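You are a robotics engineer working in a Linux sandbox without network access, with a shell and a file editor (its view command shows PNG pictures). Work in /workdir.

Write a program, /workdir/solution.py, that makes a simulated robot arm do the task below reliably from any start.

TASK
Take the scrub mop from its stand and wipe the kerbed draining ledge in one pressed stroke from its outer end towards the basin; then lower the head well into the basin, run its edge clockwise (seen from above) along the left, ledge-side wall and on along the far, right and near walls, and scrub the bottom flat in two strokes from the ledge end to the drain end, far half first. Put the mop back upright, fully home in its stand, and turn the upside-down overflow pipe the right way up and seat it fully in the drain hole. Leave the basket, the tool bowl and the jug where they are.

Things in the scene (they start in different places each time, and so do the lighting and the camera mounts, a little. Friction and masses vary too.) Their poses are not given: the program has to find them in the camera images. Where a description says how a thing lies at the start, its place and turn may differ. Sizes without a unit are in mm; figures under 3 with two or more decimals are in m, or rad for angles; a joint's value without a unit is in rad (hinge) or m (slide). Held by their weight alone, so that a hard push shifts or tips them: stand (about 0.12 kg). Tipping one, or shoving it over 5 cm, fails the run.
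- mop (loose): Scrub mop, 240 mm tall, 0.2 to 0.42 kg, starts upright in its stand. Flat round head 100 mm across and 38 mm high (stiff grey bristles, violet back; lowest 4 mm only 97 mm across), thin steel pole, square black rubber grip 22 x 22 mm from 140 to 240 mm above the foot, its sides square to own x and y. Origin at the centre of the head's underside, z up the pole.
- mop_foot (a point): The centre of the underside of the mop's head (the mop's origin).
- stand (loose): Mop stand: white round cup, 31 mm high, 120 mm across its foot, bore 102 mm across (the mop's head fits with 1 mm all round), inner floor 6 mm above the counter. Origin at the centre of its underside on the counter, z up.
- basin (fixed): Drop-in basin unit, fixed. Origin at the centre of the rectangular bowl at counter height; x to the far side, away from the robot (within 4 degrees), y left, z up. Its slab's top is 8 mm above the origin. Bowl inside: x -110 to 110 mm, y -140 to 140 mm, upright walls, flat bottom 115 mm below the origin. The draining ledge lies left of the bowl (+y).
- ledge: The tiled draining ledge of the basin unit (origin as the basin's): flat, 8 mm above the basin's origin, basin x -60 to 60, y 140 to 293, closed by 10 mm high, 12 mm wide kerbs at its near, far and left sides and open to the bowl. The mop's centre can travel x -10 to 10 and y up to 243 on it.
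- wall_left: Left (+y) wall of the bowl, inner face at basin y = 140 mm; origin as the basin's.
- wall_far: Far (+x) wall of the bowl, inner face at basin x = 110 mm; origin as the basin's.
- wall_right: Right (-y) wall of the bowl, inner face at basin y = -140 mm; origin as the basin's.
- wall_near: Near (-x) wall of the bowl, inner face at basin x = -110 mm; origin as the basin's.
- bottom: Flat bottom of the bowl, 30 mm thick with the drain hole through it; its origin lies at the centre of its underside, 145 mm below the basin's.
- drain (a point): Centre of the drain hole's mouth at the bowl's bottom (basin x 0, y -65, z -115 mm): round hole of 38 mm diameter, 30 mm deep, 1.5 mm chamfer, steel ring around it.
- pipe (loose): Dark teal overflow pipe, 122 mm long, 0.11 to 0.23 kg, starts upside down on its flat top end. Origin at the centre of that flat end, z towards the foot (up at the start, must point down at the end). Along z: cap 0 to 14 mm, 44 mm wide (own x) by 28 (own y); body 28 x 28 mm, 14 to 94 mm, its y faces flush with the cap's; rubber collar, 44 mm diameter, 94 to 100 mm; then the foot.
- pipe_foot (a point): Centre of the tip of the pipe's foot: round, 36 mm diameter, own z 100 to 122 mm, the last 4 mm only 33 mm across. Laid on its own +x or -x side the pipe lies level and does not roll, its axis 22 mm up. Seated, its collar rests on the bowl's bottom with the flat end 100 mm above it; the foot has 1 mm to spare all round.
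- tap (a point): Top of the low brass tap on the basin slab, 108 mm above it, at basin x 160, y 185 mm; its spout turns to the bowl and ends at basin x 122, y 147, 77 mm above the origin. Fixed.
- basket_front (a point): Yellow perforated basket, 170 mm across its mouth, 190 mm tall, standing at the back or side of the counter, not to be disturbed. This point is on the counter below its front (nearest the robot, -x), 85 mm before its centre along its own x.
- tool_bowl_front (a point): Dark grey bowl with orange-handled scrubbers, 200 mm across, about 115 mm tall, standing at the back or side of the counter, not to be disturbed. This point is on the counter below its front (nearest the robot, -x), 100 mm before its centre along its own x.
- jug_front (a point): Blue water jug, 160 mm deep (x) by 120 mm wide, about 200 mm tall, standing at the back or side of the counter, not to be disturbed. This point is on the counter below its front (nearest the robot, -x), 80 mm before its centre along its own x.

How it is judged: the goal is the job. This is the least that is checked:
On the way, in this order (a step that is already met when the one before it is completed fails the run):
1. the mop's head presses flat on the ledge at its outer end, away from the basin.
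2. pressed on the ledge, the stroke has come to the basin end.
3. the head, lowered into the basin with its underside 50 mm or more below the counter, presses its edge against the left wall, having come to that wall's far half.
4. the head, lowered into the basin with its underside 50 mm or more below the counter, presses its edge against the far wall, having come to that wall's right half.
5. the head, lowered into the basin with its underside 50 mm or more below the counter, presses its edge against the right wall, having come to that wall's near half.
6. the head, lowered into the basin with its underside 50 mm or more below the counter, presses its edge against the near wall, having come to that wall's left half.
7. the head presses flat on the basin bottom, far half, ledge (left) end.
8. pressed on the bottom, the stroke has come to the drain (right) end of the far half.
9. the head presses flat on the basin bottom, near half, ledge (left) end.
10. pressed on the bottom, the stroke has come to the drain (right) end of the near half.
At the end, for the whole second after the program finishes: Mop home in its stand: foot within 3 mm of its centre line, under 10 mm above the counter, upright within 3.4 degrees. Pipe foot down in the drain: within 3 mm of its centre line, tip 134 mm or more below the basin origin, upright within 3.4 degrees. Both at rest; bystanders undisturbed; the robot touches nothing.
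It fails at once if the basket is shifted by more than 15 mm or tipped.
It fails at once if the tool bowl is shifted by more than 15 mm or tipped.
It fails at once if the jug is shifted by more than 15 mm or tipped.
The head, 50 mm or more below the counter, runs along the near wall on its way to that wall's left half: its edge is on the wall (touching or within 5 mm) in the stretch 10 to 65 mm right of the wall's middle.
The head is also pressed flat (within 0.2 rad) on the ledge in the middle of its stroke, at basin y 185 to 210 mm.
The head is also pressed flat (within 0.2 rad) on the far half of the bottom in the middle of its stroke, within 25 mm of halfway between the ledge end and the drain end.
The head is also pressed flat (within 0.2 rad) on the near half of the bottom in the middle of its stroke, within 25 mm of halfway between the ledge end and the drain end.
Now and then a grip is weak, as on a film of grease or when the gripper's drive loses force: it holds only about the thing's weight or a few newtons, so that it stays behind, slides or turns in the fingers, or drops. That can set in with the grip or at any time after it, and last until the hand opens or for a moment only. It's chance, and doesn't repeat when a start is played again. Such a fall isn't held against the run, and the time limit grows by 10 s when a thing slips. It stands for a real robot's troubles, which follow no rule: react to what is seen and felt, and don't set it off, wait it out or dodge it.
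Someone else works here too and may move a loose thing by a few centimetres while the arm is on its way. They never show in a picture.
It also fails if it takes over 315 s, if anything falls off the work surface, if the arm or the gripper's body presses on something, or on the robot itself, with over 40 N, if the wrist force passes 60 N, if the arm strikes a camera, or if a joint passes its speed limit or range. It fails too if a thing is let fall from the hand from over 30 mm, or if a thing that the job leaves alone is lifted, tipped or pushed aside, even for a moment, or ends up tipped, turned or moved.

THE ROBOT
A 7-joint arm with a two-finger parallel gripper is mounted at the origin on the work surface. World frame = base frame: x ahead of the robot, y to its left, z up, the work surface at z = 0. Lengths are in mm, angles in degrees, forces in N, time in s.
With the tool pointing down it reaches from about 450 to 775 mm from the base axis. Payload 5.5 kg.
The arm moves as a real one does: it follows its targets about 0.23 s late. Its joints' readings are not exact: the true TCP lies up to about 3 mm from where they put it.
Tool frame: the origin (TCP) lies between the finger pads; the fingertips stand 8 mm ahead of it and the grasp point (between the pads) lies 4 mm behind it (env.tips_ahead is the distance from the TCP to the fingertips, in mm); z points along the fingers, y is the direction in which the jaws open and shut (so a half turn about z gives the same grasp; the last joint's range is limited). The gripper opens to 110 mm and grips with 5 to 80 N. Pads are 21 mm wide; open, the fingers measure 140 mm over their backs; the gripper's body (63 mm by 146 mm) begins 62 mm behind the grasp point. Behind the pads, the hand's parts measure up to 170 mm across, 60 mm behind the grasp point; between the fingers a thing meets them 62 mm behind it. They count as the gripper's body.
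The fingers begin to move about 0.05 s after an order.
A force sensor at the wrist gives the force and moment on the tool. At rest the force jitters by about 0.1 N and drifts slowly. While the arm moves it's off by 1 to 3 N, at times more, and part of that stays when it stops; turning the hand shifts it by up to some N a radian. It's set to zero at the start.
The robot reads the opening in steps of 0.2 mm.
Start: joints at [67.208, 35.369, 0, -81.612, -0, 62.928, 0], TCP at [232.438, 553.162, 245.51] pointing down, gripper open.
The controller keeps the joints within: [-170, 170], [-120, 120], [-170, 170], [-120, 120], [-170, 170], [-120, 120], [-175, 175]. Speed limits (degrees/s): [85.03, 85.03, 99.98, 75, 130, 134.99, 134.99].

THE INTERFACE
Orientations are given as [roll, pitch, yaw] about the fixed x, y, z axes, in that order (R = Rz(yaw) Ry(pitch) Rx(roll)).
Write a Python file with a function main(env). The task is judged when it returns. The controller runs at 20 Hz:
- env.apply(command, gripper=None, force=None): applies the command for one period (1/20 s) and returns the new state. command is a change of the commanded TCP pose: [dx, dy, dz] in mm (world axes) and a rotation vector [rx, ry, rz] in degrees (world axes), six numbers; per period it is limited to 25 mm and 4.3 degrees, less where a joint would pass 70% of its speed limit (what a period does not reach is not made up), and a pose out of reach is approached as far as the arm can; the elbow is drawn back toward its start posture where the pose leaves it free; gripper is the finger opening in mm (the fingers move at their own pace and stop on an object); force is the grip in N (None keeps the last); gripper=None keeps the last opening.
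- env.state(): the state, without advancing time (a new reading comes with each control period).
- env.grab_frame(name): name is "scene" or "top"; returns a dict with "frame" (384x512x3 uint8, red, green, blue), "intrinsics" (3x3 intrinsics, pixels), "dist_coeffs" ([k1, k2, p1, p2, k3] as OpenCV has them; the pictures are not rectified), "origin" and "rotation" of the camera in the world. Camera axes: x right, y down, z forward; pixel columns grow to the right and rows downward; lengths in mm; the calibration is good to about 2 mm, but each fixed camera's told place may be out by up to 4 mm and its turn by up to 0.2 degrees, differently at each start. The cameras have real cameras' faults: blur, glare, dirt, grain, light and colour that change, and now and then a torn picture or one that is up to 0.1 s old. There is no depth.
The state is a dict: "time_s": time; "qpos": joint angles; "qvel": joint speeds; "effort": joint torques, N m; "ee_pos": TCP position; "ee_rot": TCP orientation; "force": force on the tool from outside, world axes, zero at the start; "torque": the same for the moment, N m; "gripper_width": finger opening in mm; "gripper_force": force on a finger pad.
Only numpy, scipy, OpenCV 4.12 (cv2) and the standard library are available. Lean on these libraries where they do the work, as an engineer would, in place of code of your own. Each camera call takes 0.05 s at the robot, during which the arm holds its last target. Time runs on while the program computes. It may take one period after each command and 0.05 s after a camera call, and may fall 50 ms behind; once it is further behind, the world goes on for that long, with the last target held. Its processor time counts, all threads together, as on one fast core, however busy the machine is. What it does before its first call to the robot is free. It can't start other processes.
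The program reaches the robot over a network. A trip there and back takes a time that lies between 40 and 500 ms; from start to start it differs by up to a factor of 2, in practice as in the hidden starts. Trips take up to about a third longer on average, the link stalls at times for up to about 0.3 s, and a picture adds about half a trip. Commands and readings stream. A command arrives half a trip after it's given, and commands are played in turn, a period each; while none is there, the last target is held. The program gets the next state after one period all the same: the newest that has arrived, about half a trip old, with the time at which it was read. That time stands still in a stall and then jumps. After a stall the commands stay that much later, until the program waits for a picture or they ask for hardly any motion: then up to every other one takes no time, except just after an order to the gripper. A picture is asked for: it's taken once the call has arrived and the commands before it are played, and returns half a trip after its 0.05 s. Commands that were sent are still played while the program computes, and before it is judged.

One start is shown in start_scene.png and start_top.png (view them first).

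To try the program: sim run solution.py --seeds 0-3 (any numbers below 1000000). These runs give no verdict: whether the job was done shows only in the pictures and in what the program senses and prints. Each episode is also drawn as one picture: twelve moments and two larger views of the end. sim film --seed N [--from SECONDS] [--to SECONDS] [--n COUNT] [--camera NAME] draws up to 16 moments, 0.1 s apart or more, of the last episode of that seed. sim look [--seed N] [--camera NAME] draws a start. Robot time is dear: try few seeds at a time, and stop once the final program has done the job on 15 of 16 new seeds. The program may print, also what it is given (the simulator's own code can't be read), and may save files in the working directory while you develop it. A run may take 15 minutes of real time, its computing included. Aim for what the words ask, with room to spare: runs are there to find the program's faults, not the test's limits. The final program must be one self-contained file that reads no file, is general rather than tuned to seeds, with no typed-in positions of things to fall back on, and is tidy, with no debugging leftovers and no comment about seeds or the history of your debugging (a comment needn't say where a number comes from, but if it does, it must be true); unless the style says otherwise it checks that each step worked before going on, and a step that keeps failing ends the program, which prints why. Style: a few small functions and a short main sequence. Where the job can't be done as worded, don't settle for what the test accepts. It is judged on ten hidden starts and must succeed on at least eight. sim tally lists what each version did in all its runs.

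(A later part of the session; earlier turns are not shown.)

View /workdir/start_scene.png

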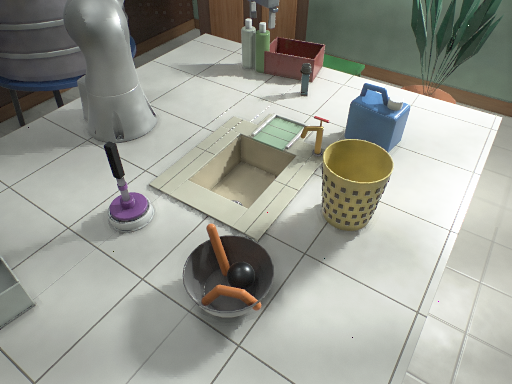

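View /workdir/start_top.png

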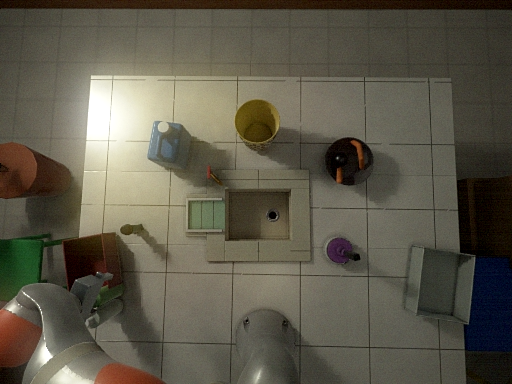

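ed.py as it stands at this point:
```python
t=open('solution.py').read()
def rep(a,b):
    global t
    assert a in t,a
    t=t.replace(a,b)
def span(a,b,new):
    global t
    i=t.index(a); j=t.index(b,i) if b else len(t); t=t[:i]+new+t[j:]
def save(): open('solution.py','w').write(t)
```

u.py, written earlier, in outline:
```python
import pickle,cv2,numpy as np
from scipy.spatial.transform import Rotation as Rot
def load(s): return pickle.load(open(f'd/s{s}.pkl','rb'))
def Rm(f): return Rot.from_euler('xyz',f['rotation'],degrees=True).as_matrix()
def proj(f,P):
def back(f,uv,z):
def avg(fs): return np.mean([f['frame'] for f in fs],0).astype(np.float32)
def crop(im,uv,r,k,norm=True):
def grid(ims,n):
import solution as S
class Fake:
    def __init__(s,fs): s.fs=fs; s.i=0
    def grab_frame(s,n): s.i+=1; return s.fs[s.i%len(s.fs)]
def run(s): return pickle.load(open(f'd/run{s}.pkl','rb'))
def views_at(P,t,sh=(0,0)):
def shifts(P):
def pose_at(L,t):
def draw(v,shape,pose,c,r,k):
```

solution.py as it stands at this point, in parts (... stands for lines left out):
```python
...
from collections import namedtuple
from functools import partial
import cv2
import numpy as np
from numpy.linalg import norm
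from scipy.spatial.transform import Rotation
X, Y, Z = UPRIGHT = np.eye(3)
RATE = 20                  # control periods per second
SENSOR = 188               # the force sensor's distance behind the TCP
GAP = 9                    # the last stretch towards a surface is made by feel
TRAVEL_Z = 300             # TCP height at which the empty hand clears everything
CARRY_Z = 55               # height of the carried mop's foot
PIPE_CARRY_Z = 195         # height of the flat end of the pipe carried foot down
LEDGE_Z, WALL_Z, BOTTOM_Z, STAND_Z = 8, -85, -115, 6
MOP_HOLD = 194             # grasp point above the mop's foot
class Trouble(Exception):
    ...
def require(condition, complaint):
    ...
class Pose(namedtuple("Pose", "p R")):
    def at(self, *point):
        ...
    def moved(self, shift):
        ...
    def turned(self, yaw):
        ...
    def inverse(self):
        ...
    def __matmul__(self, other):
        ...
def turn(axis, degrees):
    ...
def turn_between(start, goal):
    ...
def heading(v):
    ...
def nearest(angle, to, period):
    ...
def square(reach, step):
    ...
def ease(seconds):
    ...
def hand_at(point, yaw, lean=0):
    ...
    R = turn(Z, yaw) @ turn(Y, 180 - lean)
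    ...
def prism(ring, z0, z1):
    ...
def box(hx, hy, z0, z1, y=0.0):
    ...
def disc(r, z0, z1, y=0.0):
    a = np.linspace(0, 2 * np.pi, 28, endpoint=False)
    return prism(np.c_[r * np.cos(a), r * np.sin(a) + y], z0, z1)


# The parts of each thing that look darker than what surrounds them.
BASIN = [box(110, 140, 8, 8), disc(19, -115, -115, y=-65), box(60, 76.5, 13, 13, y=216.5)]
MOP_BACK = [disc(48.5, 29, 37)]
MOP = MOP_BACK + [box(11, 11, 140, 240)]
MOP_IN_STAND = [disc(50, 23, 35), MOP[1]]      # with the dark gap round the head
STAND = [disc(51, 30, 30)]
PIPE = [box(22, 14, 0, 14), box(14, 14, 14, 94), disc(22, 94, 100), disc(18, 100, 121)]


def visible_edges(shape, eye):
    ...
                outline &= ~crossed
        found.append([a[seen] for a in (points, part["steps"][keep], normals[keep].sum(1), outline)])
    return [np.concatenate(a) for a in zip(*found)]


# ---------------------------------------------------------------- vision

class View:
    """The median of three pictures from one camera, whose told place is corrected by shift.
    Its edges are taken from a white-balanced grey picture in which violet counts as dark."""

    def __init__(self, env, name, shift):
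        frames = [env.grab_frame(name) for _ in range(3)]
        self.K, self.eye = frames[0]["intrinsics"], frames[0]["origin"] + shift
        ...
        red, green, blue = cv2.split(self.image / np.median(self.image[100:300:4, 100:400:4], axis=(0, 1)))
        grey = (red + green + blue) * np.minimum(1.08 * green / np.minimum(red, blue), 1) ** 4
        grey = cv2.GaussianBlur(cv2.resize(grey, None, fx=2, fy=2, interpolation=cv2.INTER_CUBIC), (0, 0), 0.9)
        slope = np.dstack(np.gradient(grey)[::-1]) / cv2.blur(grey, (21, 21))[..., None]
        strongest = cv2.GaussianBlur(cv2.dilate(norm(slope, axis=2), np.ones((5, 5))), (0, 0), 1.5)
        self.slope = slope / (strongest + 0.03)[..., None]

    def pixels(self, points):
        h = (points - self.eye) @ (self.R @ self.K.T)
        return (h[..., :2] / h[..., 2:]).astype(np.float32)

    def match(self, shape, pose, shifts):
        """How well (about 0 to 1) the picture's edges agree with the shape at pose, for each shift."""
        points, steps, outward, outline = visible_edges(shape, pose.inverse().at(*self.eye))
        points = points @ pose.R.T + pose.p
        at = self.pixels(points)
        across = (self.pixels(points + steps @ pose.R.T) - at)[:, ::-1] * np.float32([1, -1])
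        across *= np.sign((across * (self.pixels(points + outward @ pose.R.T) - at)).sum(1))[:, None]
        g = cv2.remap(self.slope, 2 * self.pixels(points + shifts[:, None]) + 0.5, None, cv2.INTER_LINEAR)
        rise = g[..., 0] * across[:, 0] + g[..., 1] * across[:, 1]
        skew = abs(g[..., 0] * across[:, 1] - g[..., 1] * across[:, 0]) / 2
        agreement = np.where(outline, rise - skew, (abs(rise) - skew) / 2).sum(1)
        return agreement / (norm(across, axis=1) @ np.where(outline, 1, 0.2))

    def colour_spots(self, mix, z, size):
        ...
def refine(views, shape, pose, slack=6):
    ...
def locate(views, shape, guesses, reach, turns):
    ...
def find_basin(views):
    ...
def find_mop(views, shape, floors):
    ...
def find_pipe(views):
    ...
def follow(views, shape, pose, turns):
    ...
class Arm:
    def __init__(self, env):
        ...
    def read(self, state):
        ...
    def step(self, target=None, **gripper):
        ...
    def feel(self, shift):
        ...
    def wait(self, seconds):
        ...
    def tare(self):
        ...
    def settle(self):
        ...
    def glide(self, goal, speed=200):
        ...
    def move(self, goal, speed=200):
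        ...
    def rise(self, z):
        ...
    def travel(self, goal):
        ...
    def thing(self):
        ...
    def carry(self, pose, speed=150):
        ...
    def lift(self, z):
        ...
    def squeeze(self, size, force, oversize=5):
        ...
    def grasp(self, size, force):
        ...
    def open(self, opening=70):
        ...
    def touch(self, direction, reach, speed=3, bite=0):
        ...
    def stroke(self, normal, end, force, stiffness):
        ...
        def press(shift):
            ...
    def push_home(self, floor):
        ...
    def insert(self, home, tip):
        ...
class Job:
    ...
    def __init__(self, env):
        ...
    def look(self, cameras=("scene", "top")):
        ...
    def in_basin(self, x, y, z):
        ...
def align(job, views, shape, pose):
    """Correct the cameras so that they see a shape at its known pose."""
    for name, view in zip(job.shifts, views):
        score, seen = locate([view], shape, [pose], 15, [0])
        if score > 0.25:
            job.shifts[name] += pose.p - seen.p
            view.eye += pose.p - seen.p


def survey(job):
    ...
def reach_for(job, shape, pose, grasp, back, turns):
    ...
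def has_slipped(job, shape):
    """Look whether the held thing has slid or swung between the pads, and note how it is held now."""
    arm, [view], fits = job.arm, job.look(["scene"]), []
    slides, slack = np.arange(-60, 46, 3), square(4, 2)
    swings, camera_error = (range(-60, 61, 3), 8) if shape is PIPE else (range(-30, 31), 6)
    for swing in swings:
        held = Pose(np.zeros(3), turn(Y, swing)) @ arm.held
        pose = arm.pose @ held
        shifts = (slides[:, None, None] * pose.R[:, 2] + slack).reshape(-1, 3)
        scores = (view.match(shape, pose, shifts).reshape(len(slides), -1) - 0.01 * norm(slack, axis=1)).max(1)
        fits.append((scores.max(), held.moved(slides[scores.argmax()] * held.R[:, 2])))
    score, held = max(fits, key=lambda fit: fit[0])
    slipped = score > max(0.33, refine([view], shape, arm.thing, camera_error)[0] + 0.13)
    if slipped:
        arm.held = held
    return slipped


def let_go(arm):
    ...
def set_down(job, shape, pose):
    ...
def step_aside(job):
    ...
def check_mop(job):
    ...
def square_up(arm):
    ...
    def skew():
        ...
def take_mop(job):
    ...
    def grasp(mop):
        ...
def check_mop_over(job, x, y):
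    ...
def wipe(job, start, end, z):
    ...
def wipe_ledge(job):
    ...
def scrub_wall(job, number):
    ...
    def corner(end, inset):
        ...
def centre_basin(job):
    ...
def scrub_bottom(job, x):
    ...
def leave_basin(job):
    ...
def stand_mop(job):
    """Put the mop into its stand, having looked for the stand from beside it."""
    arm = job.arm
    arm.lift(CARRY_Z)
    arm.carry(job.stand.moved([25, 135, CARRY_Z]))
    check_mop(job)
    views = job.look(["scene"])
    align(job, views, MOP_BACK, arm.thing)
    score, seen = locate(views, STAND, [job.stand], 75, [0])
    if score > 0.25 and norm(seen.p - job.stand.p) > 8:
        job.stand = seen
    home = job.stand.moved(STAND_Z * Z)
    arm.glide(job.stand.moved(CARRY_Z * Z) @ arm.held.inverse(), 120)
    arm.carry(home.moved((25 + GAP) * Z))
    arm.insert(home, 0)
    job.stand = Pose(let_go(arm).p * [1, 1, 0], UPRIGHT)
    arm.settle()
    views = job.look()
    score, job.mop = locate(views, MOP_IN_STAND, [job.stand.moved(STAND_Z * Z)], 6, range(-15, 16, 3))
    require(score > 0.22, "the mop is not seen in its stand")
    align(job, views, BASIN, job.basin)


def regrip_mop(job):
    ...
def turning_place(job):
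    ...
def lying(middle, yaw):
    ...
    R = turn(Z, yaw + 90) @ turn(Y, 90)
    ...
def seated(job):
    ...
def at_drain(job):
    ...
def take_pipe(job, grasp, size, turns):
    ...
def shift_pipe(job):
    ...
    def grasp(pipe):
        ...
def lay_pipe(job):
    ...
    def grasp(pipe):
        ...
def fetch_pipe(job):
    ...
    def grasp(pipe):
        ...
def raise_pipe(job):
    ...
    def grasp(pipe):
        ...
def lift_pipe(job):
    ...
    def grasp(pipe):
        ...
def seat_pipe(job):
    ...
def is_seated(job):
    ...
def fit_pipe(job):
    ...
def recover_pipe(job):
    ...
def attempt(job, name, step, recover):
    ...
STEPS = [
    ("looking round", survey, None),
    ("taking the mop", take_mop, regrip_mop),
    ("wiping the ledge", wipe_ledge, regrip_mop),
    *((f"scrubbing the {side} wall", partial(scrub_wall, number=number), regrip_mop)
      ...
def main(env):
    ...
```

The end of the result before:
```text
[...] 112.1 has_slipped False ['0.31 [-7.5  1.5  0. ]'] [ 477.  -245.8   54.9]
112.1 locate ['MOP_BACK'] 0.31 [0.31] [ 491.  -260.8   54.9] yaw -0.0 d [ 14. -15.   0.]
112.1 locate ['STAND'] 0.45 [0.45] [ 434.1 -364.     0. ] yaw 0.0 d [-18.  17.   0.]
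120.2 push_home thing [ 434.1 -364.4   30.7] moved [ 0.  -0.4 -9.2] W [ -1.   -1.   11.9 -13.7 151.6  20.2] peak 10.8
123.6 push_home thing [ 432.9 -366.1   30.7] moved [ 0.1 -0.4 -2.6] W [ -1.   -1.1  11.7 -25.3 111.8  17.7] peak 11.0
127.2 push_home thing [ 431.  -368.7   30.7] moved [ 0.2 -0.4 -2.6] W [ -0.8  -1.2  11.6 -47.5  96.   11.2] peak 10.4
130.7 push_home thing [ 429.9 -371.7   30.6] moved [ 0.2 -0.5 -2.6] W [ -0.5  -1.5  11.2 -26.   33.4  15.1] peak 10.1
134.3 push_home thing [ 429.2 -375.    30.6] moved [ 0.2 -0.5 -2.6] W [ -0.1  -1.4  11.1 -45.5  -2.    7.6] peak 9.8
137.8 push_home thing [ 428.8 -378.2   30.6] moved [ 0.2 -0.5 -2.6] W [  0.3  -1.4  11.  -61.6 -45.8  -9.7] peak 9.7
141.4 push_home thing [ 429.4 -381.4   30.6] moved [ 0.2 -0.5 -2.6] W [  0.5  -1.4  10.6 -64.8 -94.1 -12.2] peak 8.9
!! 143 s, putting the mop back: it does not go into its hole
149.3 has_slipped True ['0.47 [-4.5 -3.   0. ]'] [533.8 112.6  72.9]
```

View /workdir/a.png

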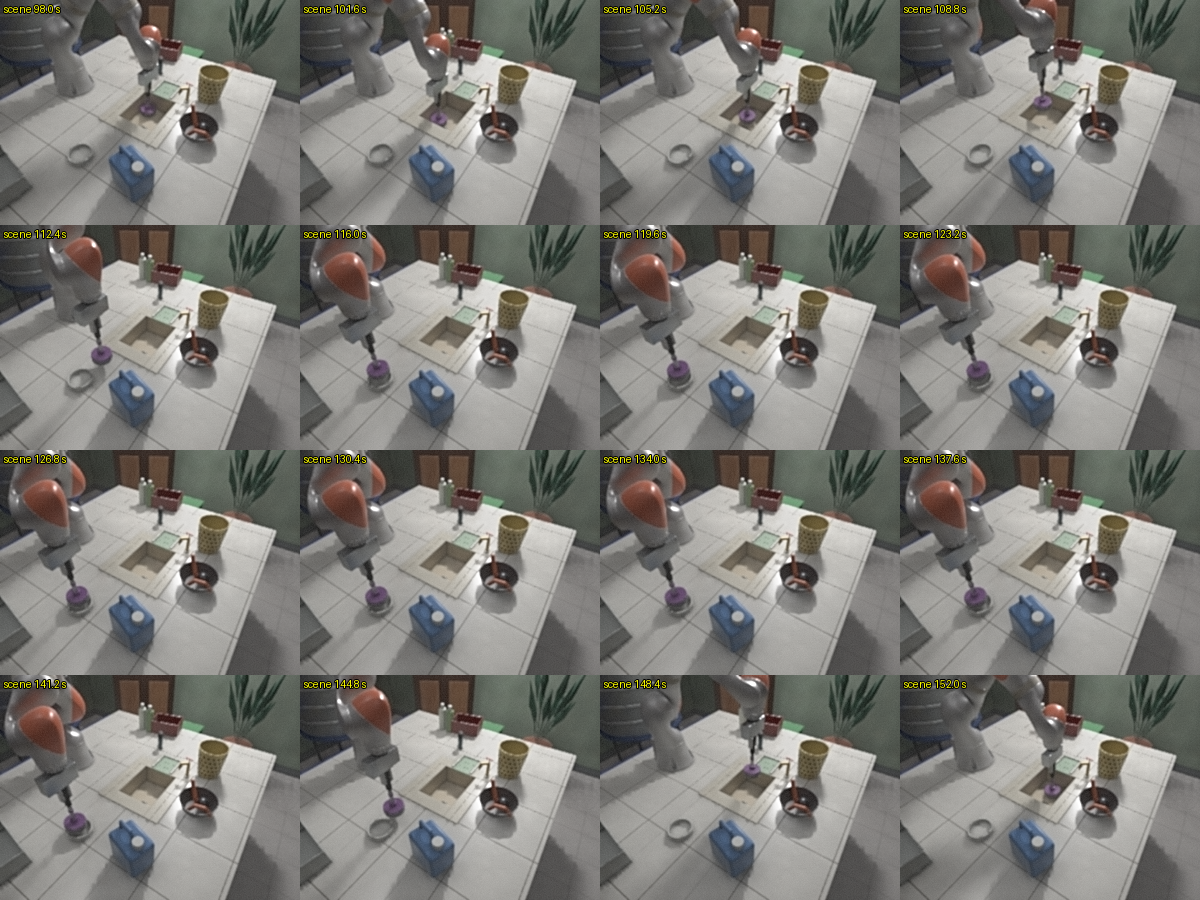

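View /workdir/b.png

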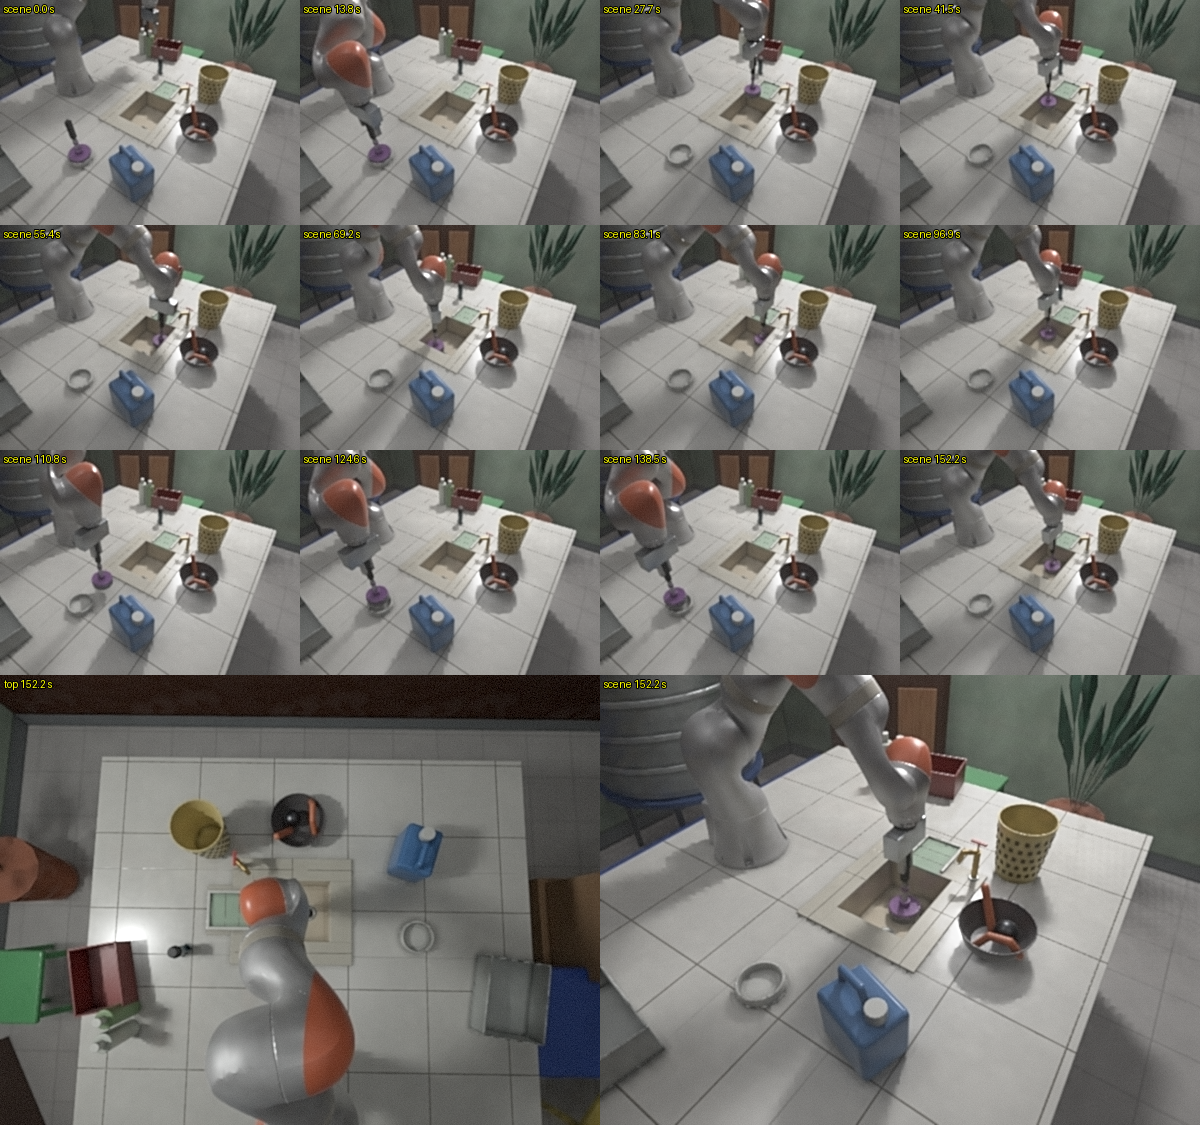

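```bash
cd /workdir; cp solution.py v1.py; python3 - <<'E'
from ed import *
span("class View:","    def pixels(",'''def edge_slopes(image, noise):
    """The picture's gradient at twice its size, scaled so that faint and strong edges count alike."""
    image = cv2.GaussianBlur(cv2.resize(image, None, fx=2, fy=2, interpolation=cv2.INTER_CUBIC), (0, 0), 0.9)
    slope = np.dstack(np.gradient(image)[::-1]) / cv2.blur(image, (21, 21))[..., None]
    strongest = cv2.GaussianBlur(cv2.dilate(norm(slope, axis=2), np.ones((5, 5))), (0, 0), 1.5)
    return slope / (strongest + noise)[..., None]


class View:
    """The median of three pictures from one camera, whose told place is corrected by shift.
    It keeps the edges of what is violet, and those of a grey picture in which violet counts as dark."""

    def __init__(self, env, name, shift):
        frames = [env.grab_frame(name) for _ in range(3)]
        self.K, self.eye = frames[0]["intrinsics"], frames[0]["origin"] + shift
        self.R = Rotation.from_euler("xyz", frames[0]["rotation"], degrees=True).as_matrix()
        image = np.median([f["frame"] for f in frames], axis=0).astype(np.float32)
        self.image = cv2.undistort(image, self.K, frames[0]["dist_coeffs"]) + 8
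        red, green, blue = cv2.split(self.image / np.median(self.image[100:300:4, 100:400:4], axis=(0, 1)))
        not_violet = green / np.minimum(red, blue)
        self.violet = edge_slopes(np.minimum(not_violet, 1), 0.01)
        self.grey = edge_slopes((red + green + blue) * np.minimum(1.08 * not_violet, 1) ** 4, 0.03)

''')
rep("        g = cv2.remap(self.slope,","        slopes = self.violet if shape is MOP_BACK else self.grey\n        g = cv2.remap(slopes,")
span("""    views = job.look(["scene"])
    align(job, views, MOP_BACK""","        job.stand = seen",'''    score, seen = locate(job.look(["scene"]), STAND, [job.stand], 75, [0])
    if score > 0.25 and norm(seen.p - job.stand.p) > 10:
''')
rep("""        fits.append((scores.max(), held.moved(slides[scores.argmax()] * held.R[:, 2])))
""","""        slide = slides[scores.argmax()]
        if slide * pose.R[2, 2] > 3:        # an upward slide is left to be found by feel
            slide = 0
        fits.append((scores.max(), held.moved(slide * held.R[:, 2])))
""")
rep("locate([view], shape, [pose], 15, [0])","locate([view], shape, [pose], 9, [0])")
save()
E
cat > t3.py <<'E'
from u import *
import sys
class A:
    thing=property(lambda s:s.pose@s.held)
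D=[]
for s in (105,6,12,0,13,14,16,17,18):
  L,P=run(s); b,sh=shifts(P); d=[]
  for i,(t,n,f) in enumerate(P):
    st=min(L,key=lambda l:abs(l[3]['time_s']-t))[3]
    if n=='scene' and st['gripper_force']>60 and t<140 and t!=P[i-1][0]: d.append((S.View(Fake([f]),'',sh[0]),pose_at(L,t)))
  D.append((s,d))
h=S.hand_at(194*S.Z,0).inverse(); keep=S.MOP_BACK
for dim in (48.5,29,37),(48,29,37),(48,30,37),(47.5,30,37),(48,30,38),(49,30,37):
    S.MOP_BACK=[S.disc(*dim)]; r=np.array([[q[0],*(q[1].p-(T@h).p)[:2]] for s,d in D for v,T in d for q in [S.refine([v],S.MOP_BACK,S.refine([v],S.MOP_BACK,T@h,12)[1],3)]]); print(dim,r.mean(0),r.std(0))
S.MOP_BACK=keep
for s,d in D:
    v,T=d[0]; q=S.locate([v],S.MOP_BACK,[T@h],9,[0]); e=(T@h).p-q[1].p; o=['%.2f %s'%(q[0],e[:2])]
    for v,T in d[1:]:
        v.eye=v.eye+e; j=A(); j.arm=A(); j.look=lambda c:[v]; r=[]
        for dd,a in (0,0),(10,0),(20,-10):
            j.arm.pose=T; j.arm.held=S.Pose(np.zeros(3),S.turn(S.Y,a))@h.moved(dd*h.R[:,2]); al=S.has_slipped(j,S.MOP_BACK); r.append(round(np.linalg.norm((T@j.arm.held).p-(T@h).p)) if al else '-')
        o.append('%.2f(%s %s %s)'%(S.refine([v],S.MOP_BACK,T@h,9)[0],*r))
    print(s,*o)
E
python3 t3.py
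```

```text
(48.5, 29, 37) [ 0.64 -1.44  0.86] [0.08 2.24 2.17]
(48, 29, 37) [ 0.63 -1.44  0.82] [0.09 2.24 2.17]
(48, 30, 37) [ 0.63 -1.08  0.43] [0.1  2.28 2.24]
(47.5, 30, 37) [ 0.59 -1.02  0.36] [0.11 2.31 2.3 ]
(48, 30, 38) [ 0.63 -0.72 -0.02] [0.09 2.27 2.34]
(49, 30, 37) [ 0.64 -1.05  0.44] [0.08 2.33 2.3 ]
105 0.41 [ 6. -3.] 0.46(- 2 1) 0.68(- 2 4) 0.68(- 2 1) 0.63(- 2 1) 0.65(- 1 1) 0.70(- - 1) 0.60(- - 1)
6 0.59 [ 2. -1.] 0.62(- 3 1) 0.55(- 4 3) 0.42(- 1 3) 0.50(- - 2) 0.46(- - 2) 0.43(- - 6) 0.61(- - 1)
12 0.68 [-1. -3.] 0.69(- 1 8) 0.68(- 6 4) 0.67(- 6 4) 0.67(- 6 5) 0.68(- 5 8) 0.66(- 5 5) 0.70(- 6 5) 0.72(- 6 5) 0.73(- 6 5) 0.76(- 6 5) 0.72(- 2 1)
0 0.54 [ 1. -1.] 0.60(- - 1) 0.48(- 3 4) 0.59(- - 4) 0.53(- - 4) 0.49(- - 4) 0.56(- - 4) 0.61(- - 4)
13 0.66 [ 1. -2.] 0.66(- 1 10) 0.68(- 6 4) 0.68(- 2 5) 0.69(- 4 5) 0.71(- 6 5) 0.71(- 2 5) 0.67(- - 4)
14 0.52 [ 3. -3.] 0.56(- 4 5) 0.56(- 1 1) 0.61(- 4 3) 0.62(- - 2) 0.57(- - 2) 0.62(- - 2) 0.60(- 1 1)
16 0.57 [ 0. -2.] 0.55(- 2 1) 0.70(- 6 5) 0.70(- 6 10) 0.71(- 4 5) 0.72(- 6 5) 0.73(- 6 5) 0.68(- 2 5)
17 0.68 [ 3. -1.] 0.72(- 1 3) 0.65(- 3 1) 0.63(- 2 4) 0.64(- 1 2) 0.65(- 1 2) 0.63(- - 2) 0.69(- - 1)
18 0.68 [ 0. -4.] 0.68(- 8 1) 0.70(- 2 4) 0.71(- 2 5) 0.71(- 2 1) 0.70(- 2 1) 0.73(- 2 1) 0.67(- 4 1)
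```

```bash
cd /workdir; sed -i 's/disc(48.5, 29, 37)/disc(48.5, 30, 38)/' solution.py; sim run solution.py --seeds 105,200-206 | grep -v -e printed: -e drawn
```

```text
seed 105: ran (223.9 s, 7.23 s of it while the program computed)
  peaks (forces smoothed over 0.04 s; joint_speed as a share of its limit): {'wrist_N': 23.76, 'joint_speed': 0.69}; upsets: ['pipe was moved 29 mm at 137.6 s']
    221 s: the pipe's top is -1.0 mm from its seated height
    Done.
seed 200: ran (214.41 s, 6.89 s of it while the program computed)
  peaks (forces smoothed over 0.04 s; joint_speed as a share of its limit): {'wrist_N': 17.64, 'joint_speed': 0.69}
    212 s: the pipe's top is -1.0 mm from its seated height
    Done.
seed 201: ran (223.24 s, 6.88 s of it while the program computed)
  peaks (forces smoothed over 0.04 s; joint_speed as a share of its limit): {'wrist_N': 20.61, 'joint_speed': 0.69}
    220 s: the pipe's top is -0.9 mm from its seated height
    Done.
seed 202: ran (220.45 s, 6.74 s of it while the program computed)
  peaks (forces smoothed over 0.04 s; joint_speed as a share of its limit): {'wrist_N': 26.86, 'joint_speed': 0.7}
    218 s: the pipe's top is -1.0 mm from its seated height
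    Done.
seed 203: ran (268.39 s, 14.6 s of it while the program computed)
  peaks (forces smoothed over 0.04 s; joint_speed as a share of its limit): {'wrist_N': 21.42, 'joint_speed': 0.69}; upsets: ['pipe was moved 23 mm at 134.2 s']
    163 s, fitting the pipe: the fingers closed to 35 mm, not 28
    266 s: the pipe's top is -1.0 mm from its seated height
    Done.
seed 204: ran (219.57 s, 6.96 s of it while the program computed)
  peaks (forces smoothed over 0.04 s; joint_speed as a share of its limit): {'wrist_N': 22.87, 'joint_speed': 0.69}
    217 s: the pipe's top is -1.0 mm from its seated height
    Done.
seed 205: ran (223.11 s, 7.51 s of it while the program computed)
  peaks (forces smoothed over 0.04 s; joint_speed as a share of its limit): {'wrist_N': 21.41, 'joint_speed': 0.69}; upsets: ['pipe was moved 21 mm at 132.3 s']
    220 s: the pipe's top is -1.0 mm from its seated height
    Done.
seed 206: ran (223.11 s, 7.3 s of it while the program computed)
  peaks (forces smoothed over 0.04 s; joint_speed as a share of its limit): {'wrist_N': 21.48, 'joint_speed': 0.69}; upsets: ['pipe was moved 22 mm at 135.3 s']
    220 s: the pipe's top is -0.9 mm from its seated height
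    Done.
8 run
```

```bash
cd /workdir; sim run solution.py --seeds 207-215 | grep -v -e printed: -e drawn; sim tally | tail -5; python3 - <<'E'
import cv2,glob,numpy as np
from u import grid
I=[]
for s in range(200,216):
    im=cv2.imread(glob.glob(f'pics/film_*_{s}.png')[0])[770:1100,620:1100].copy(); cv2.putText(im,str(s),(5,20),0,.6,(0,255,255),2); I.append(im)
cv2.imwrite('a.png',grid(I,4))
E
```

View /workdir/a.png

```text
seed 207: ran (219.55 s, 7.41 s of it while the program computed)
  peaks (forces smoothed over 0.04 s; joint_speed as a share of its limit): {'wrist_N': 22.07, 'joint_speed': 0.69}; upsets: ['pipe was moved 16 mm at 131.5 s']
    217 s: the pipe's top is -1.0 mm from its seated height
    Done.
seed 208: ran (253.02 s, 7.94 s of it while the program computed)
  peaks (forces smoothed over 0.04 s; joint_speed as a share of its limit): {'wrist_N': 18.47, 'joint_speed': 0.69}
    46 s, scrubbing the left wall: the mop's head trails behind the hand
    67 s: the grip is weak
    250 s: the pipe's top is -1.0 mm from its seated height
    Done.
seed 209: ran (220.08 s, 7.38 s of it while the program computed)
  peaks (forces smoothed over 0.04 s; joint_speed as a share of its limit): {'wrist_N': 18.5, 'joint_speed': 0.69}
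    217 s: the pipe's top is -1.0 mm from its seated height
    Done.
seed 210: ran (228.53 s, 7.64 s of it while the program computed)
  peaks (forces smoothed over 0.04 s; joint_speed as a share of its limit): {'wrist_N': 25.82, 'joint_speed': 0.69}; upsets: ['pipe was moved 23 mm at 141.3 s']
    24 s: the grip is weak
    25 s: the grip is weak
    226 s: the pipe's top is -0.9 mm from its seated height
    Done.
seed 211: ran (224.73 s, 7.52 s of it while the program computed)
  peaks (forces smoothed over 0.04 s; joint_speed as a share of its limit): {'wrist_N': 25.63, 'joint_speed': 0.69}; upsets: ['pipe was moved 22 mm at 135.8 s']
    222 s: the pipe's top is -1.0 mm from its seated height
    Done.
seed 212: ran (221.57 s, 6.75 s of it while the program computed)
  peaks (forces smoothed over 0.04 s; joint_speed as a share of its limit): {'wrist_N': 22.33, 'joint_speed': 0.7}
    176 s: the grip is weak
    219 s: the pipe's top is -0.9 mm from its seated height
    Done.
seed 213: ran (217.07 s, 6.92 s of it while the program computed)
  peaks (forces smoothed over 0.04 s; joint_speed as a share of its limit): {'wrist_N': 22.52, 'joint_speed': 0.69}
    214 s: the pipe's top is -0.9 mm from its seated height
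    Done.
seed 214: ran (233.33 s, 7.38 s of it while the program computed)
  peaks (forces smoothed over 0.04 s; joint_speed as a share of its limit): {'wrist_N': 30.57, 'joint_speed': 0.7}; upsets: ['pipe was moved 24 mm at 136.4 s']
    230 s: the pipe's top is -1.0 mm from its seated height
    Done.
seed 215: ran (222.85 s, 7.41 s of it while the program computed)
  peaks (forces smoothed over 0.04 s; joint_speed as a share of its limit): {'wrist_N': 20.93, 'joint_speed': 0.7}; upsets: ['pipe was moved 25 mm at 132.8 s']
    220 s: the pipe's top is -1.0 mm from its seated height
    Done.
9 run
version 14, dev.py: 1 runs, on seeds 9; peak wrist force 20 N, highest fall 35 mm, largest shift of a thing to be left alone 0 mm
version 15, dev.py: 1 runs, on seeds 10; peak wrist force 22 N, highest fall 0 mm, largest shift of a thing to be left alone 0 mm
version 16, solution.py: 10 runs, on seeds 100-109; peak wrist force 61 N, highest fall 0 mm, largest shift of a thing to be left alone 0 mm
version 17, dev.py: 1 runs, on seeds 105; peak wrist force 63 N, highest fall 0 mm, largest shift of a thing to be left alone 0 mm
version 18, solution.py as it stands: 17 runs, on seeds 105,200-215; peak wrist force 31 N, highest fall 0 mm, largest shift of a thing to be left alone 5 mm
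```

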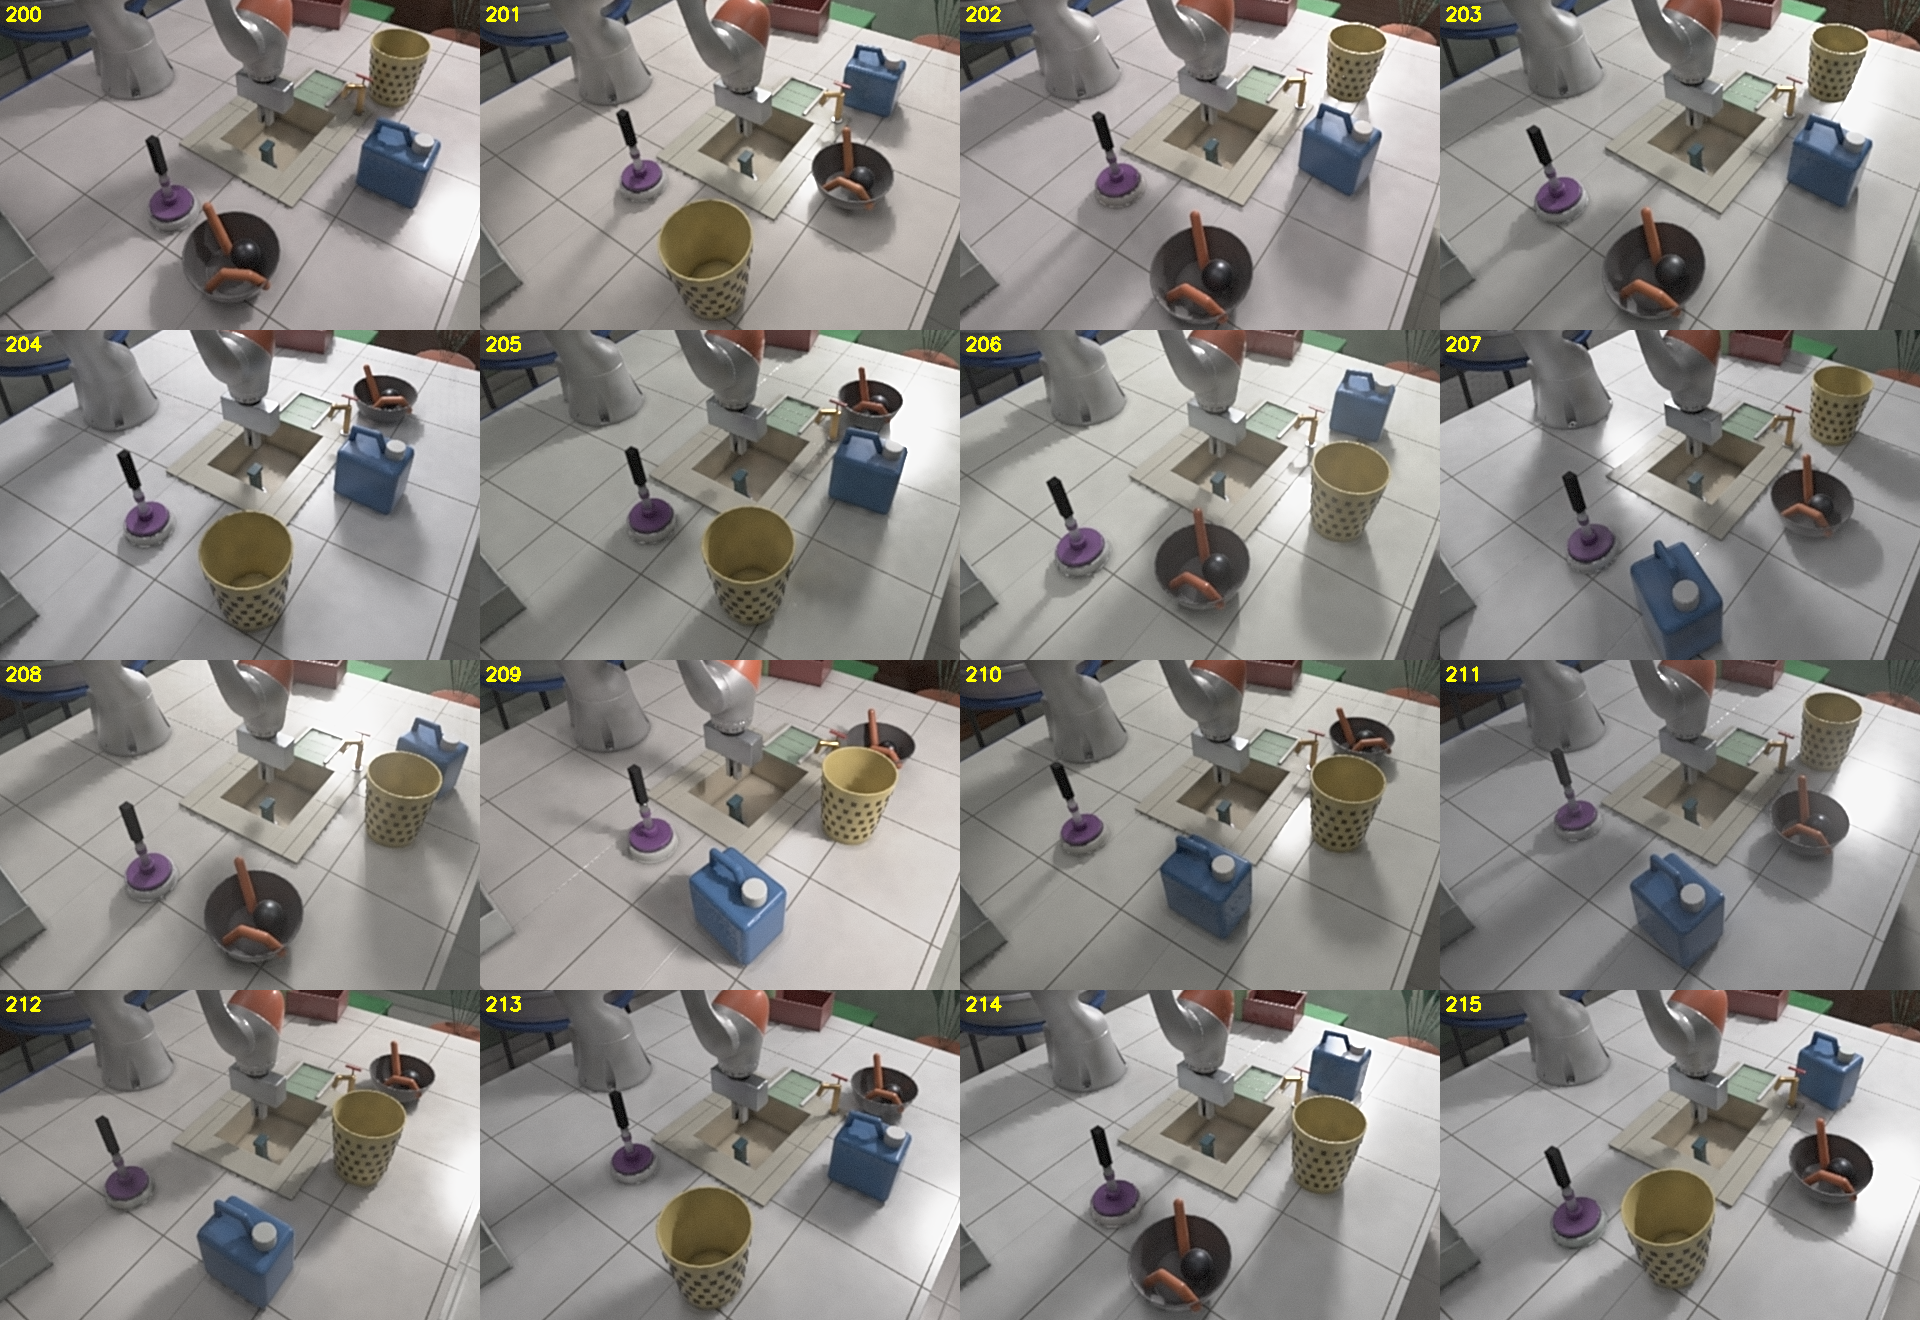

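```bash
cd /workdir; sim tally | sed 's/peak wrist force//; s/largest shift of a thing to be left alone/shift/'; for s in 105 $(seq 200 215); do f=$(sim film --seed $s --n 2 --camera scene | sed 's/picture: //'); mv $f d/ends_$s.png; done; python3 - <<'E'
import cv2,numpy as np
from u import grid
I=[]
for s in [105,*range(200,216)]:
    im=cv2.imread(f'd/ends_{s}.png'); h,w=im.shape[:2]; k=h*4//3
    d=np.clip(128+2.5*(im[:,k:2*k].astype(float)-im[:,:k]),0,255).astype(np.uint8); d=cv2.resize(d,(400,300)); cv2.putText(d,str(s),(5,40),0,.6,(0,255,255),2); I.append(d)
print(im.shape); cv2.imwrite('a.png',grid(I,5))
E
```

View /workdir/a.png

```text
versions 1-6: 26 runs
version 7, dev.py: 4 runs, on seeds 2-5;  16 N, highest fall 0 mm, shift 0 mm
version 8, dev.py: 10 runs, on seeds 2-3,5-12;  29 N, highest fall 0 mm, shift 0 mm
version 9, dev.py: 4 runs, on seeds 2-5;  62 N, highest fall 122 mm, shift 0 mm
version 10, dev.py: 3 runs, on seeds 7-9;  22 N, highest fall 0 mm, shift 0 mm
version 11, dev.py: 3 runs, on seeds 7,9,11;  22 N, highest fall 74 mm, shift 0 mm
version 12, dev.py: 6 runs, on seeds 0,13-14,16-18;  20 N, highest fall 0 mm, shift 0 mm
version 13, dev.py: 2 runs, on seeds 4,10;  16 N, highest fall 55 mm, shift 0 mm
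version 14, dev.py: 1 runs, on seeds 9;  20 N, highest fall 35 mm, shift 0 mm
version 15, dev.py: 1 runs, on seeds 10;  22 N, highest fall 0 mm, shift 0 mm
version 16, solution.py: 10 runs, on seeds 100-109;  61 N, highest fall 0 mm, shift 0 mm
version 17, dev.py: 1 runs, on seeds 105;  63 N, highest fall 0 mm, shift 0 mm
version 18, solution.py as it stands: 17 runs, on seeds 105,200-215;  31 N, highest fall 0 mm, shift 5 mm
(450, 1200, 3)
```

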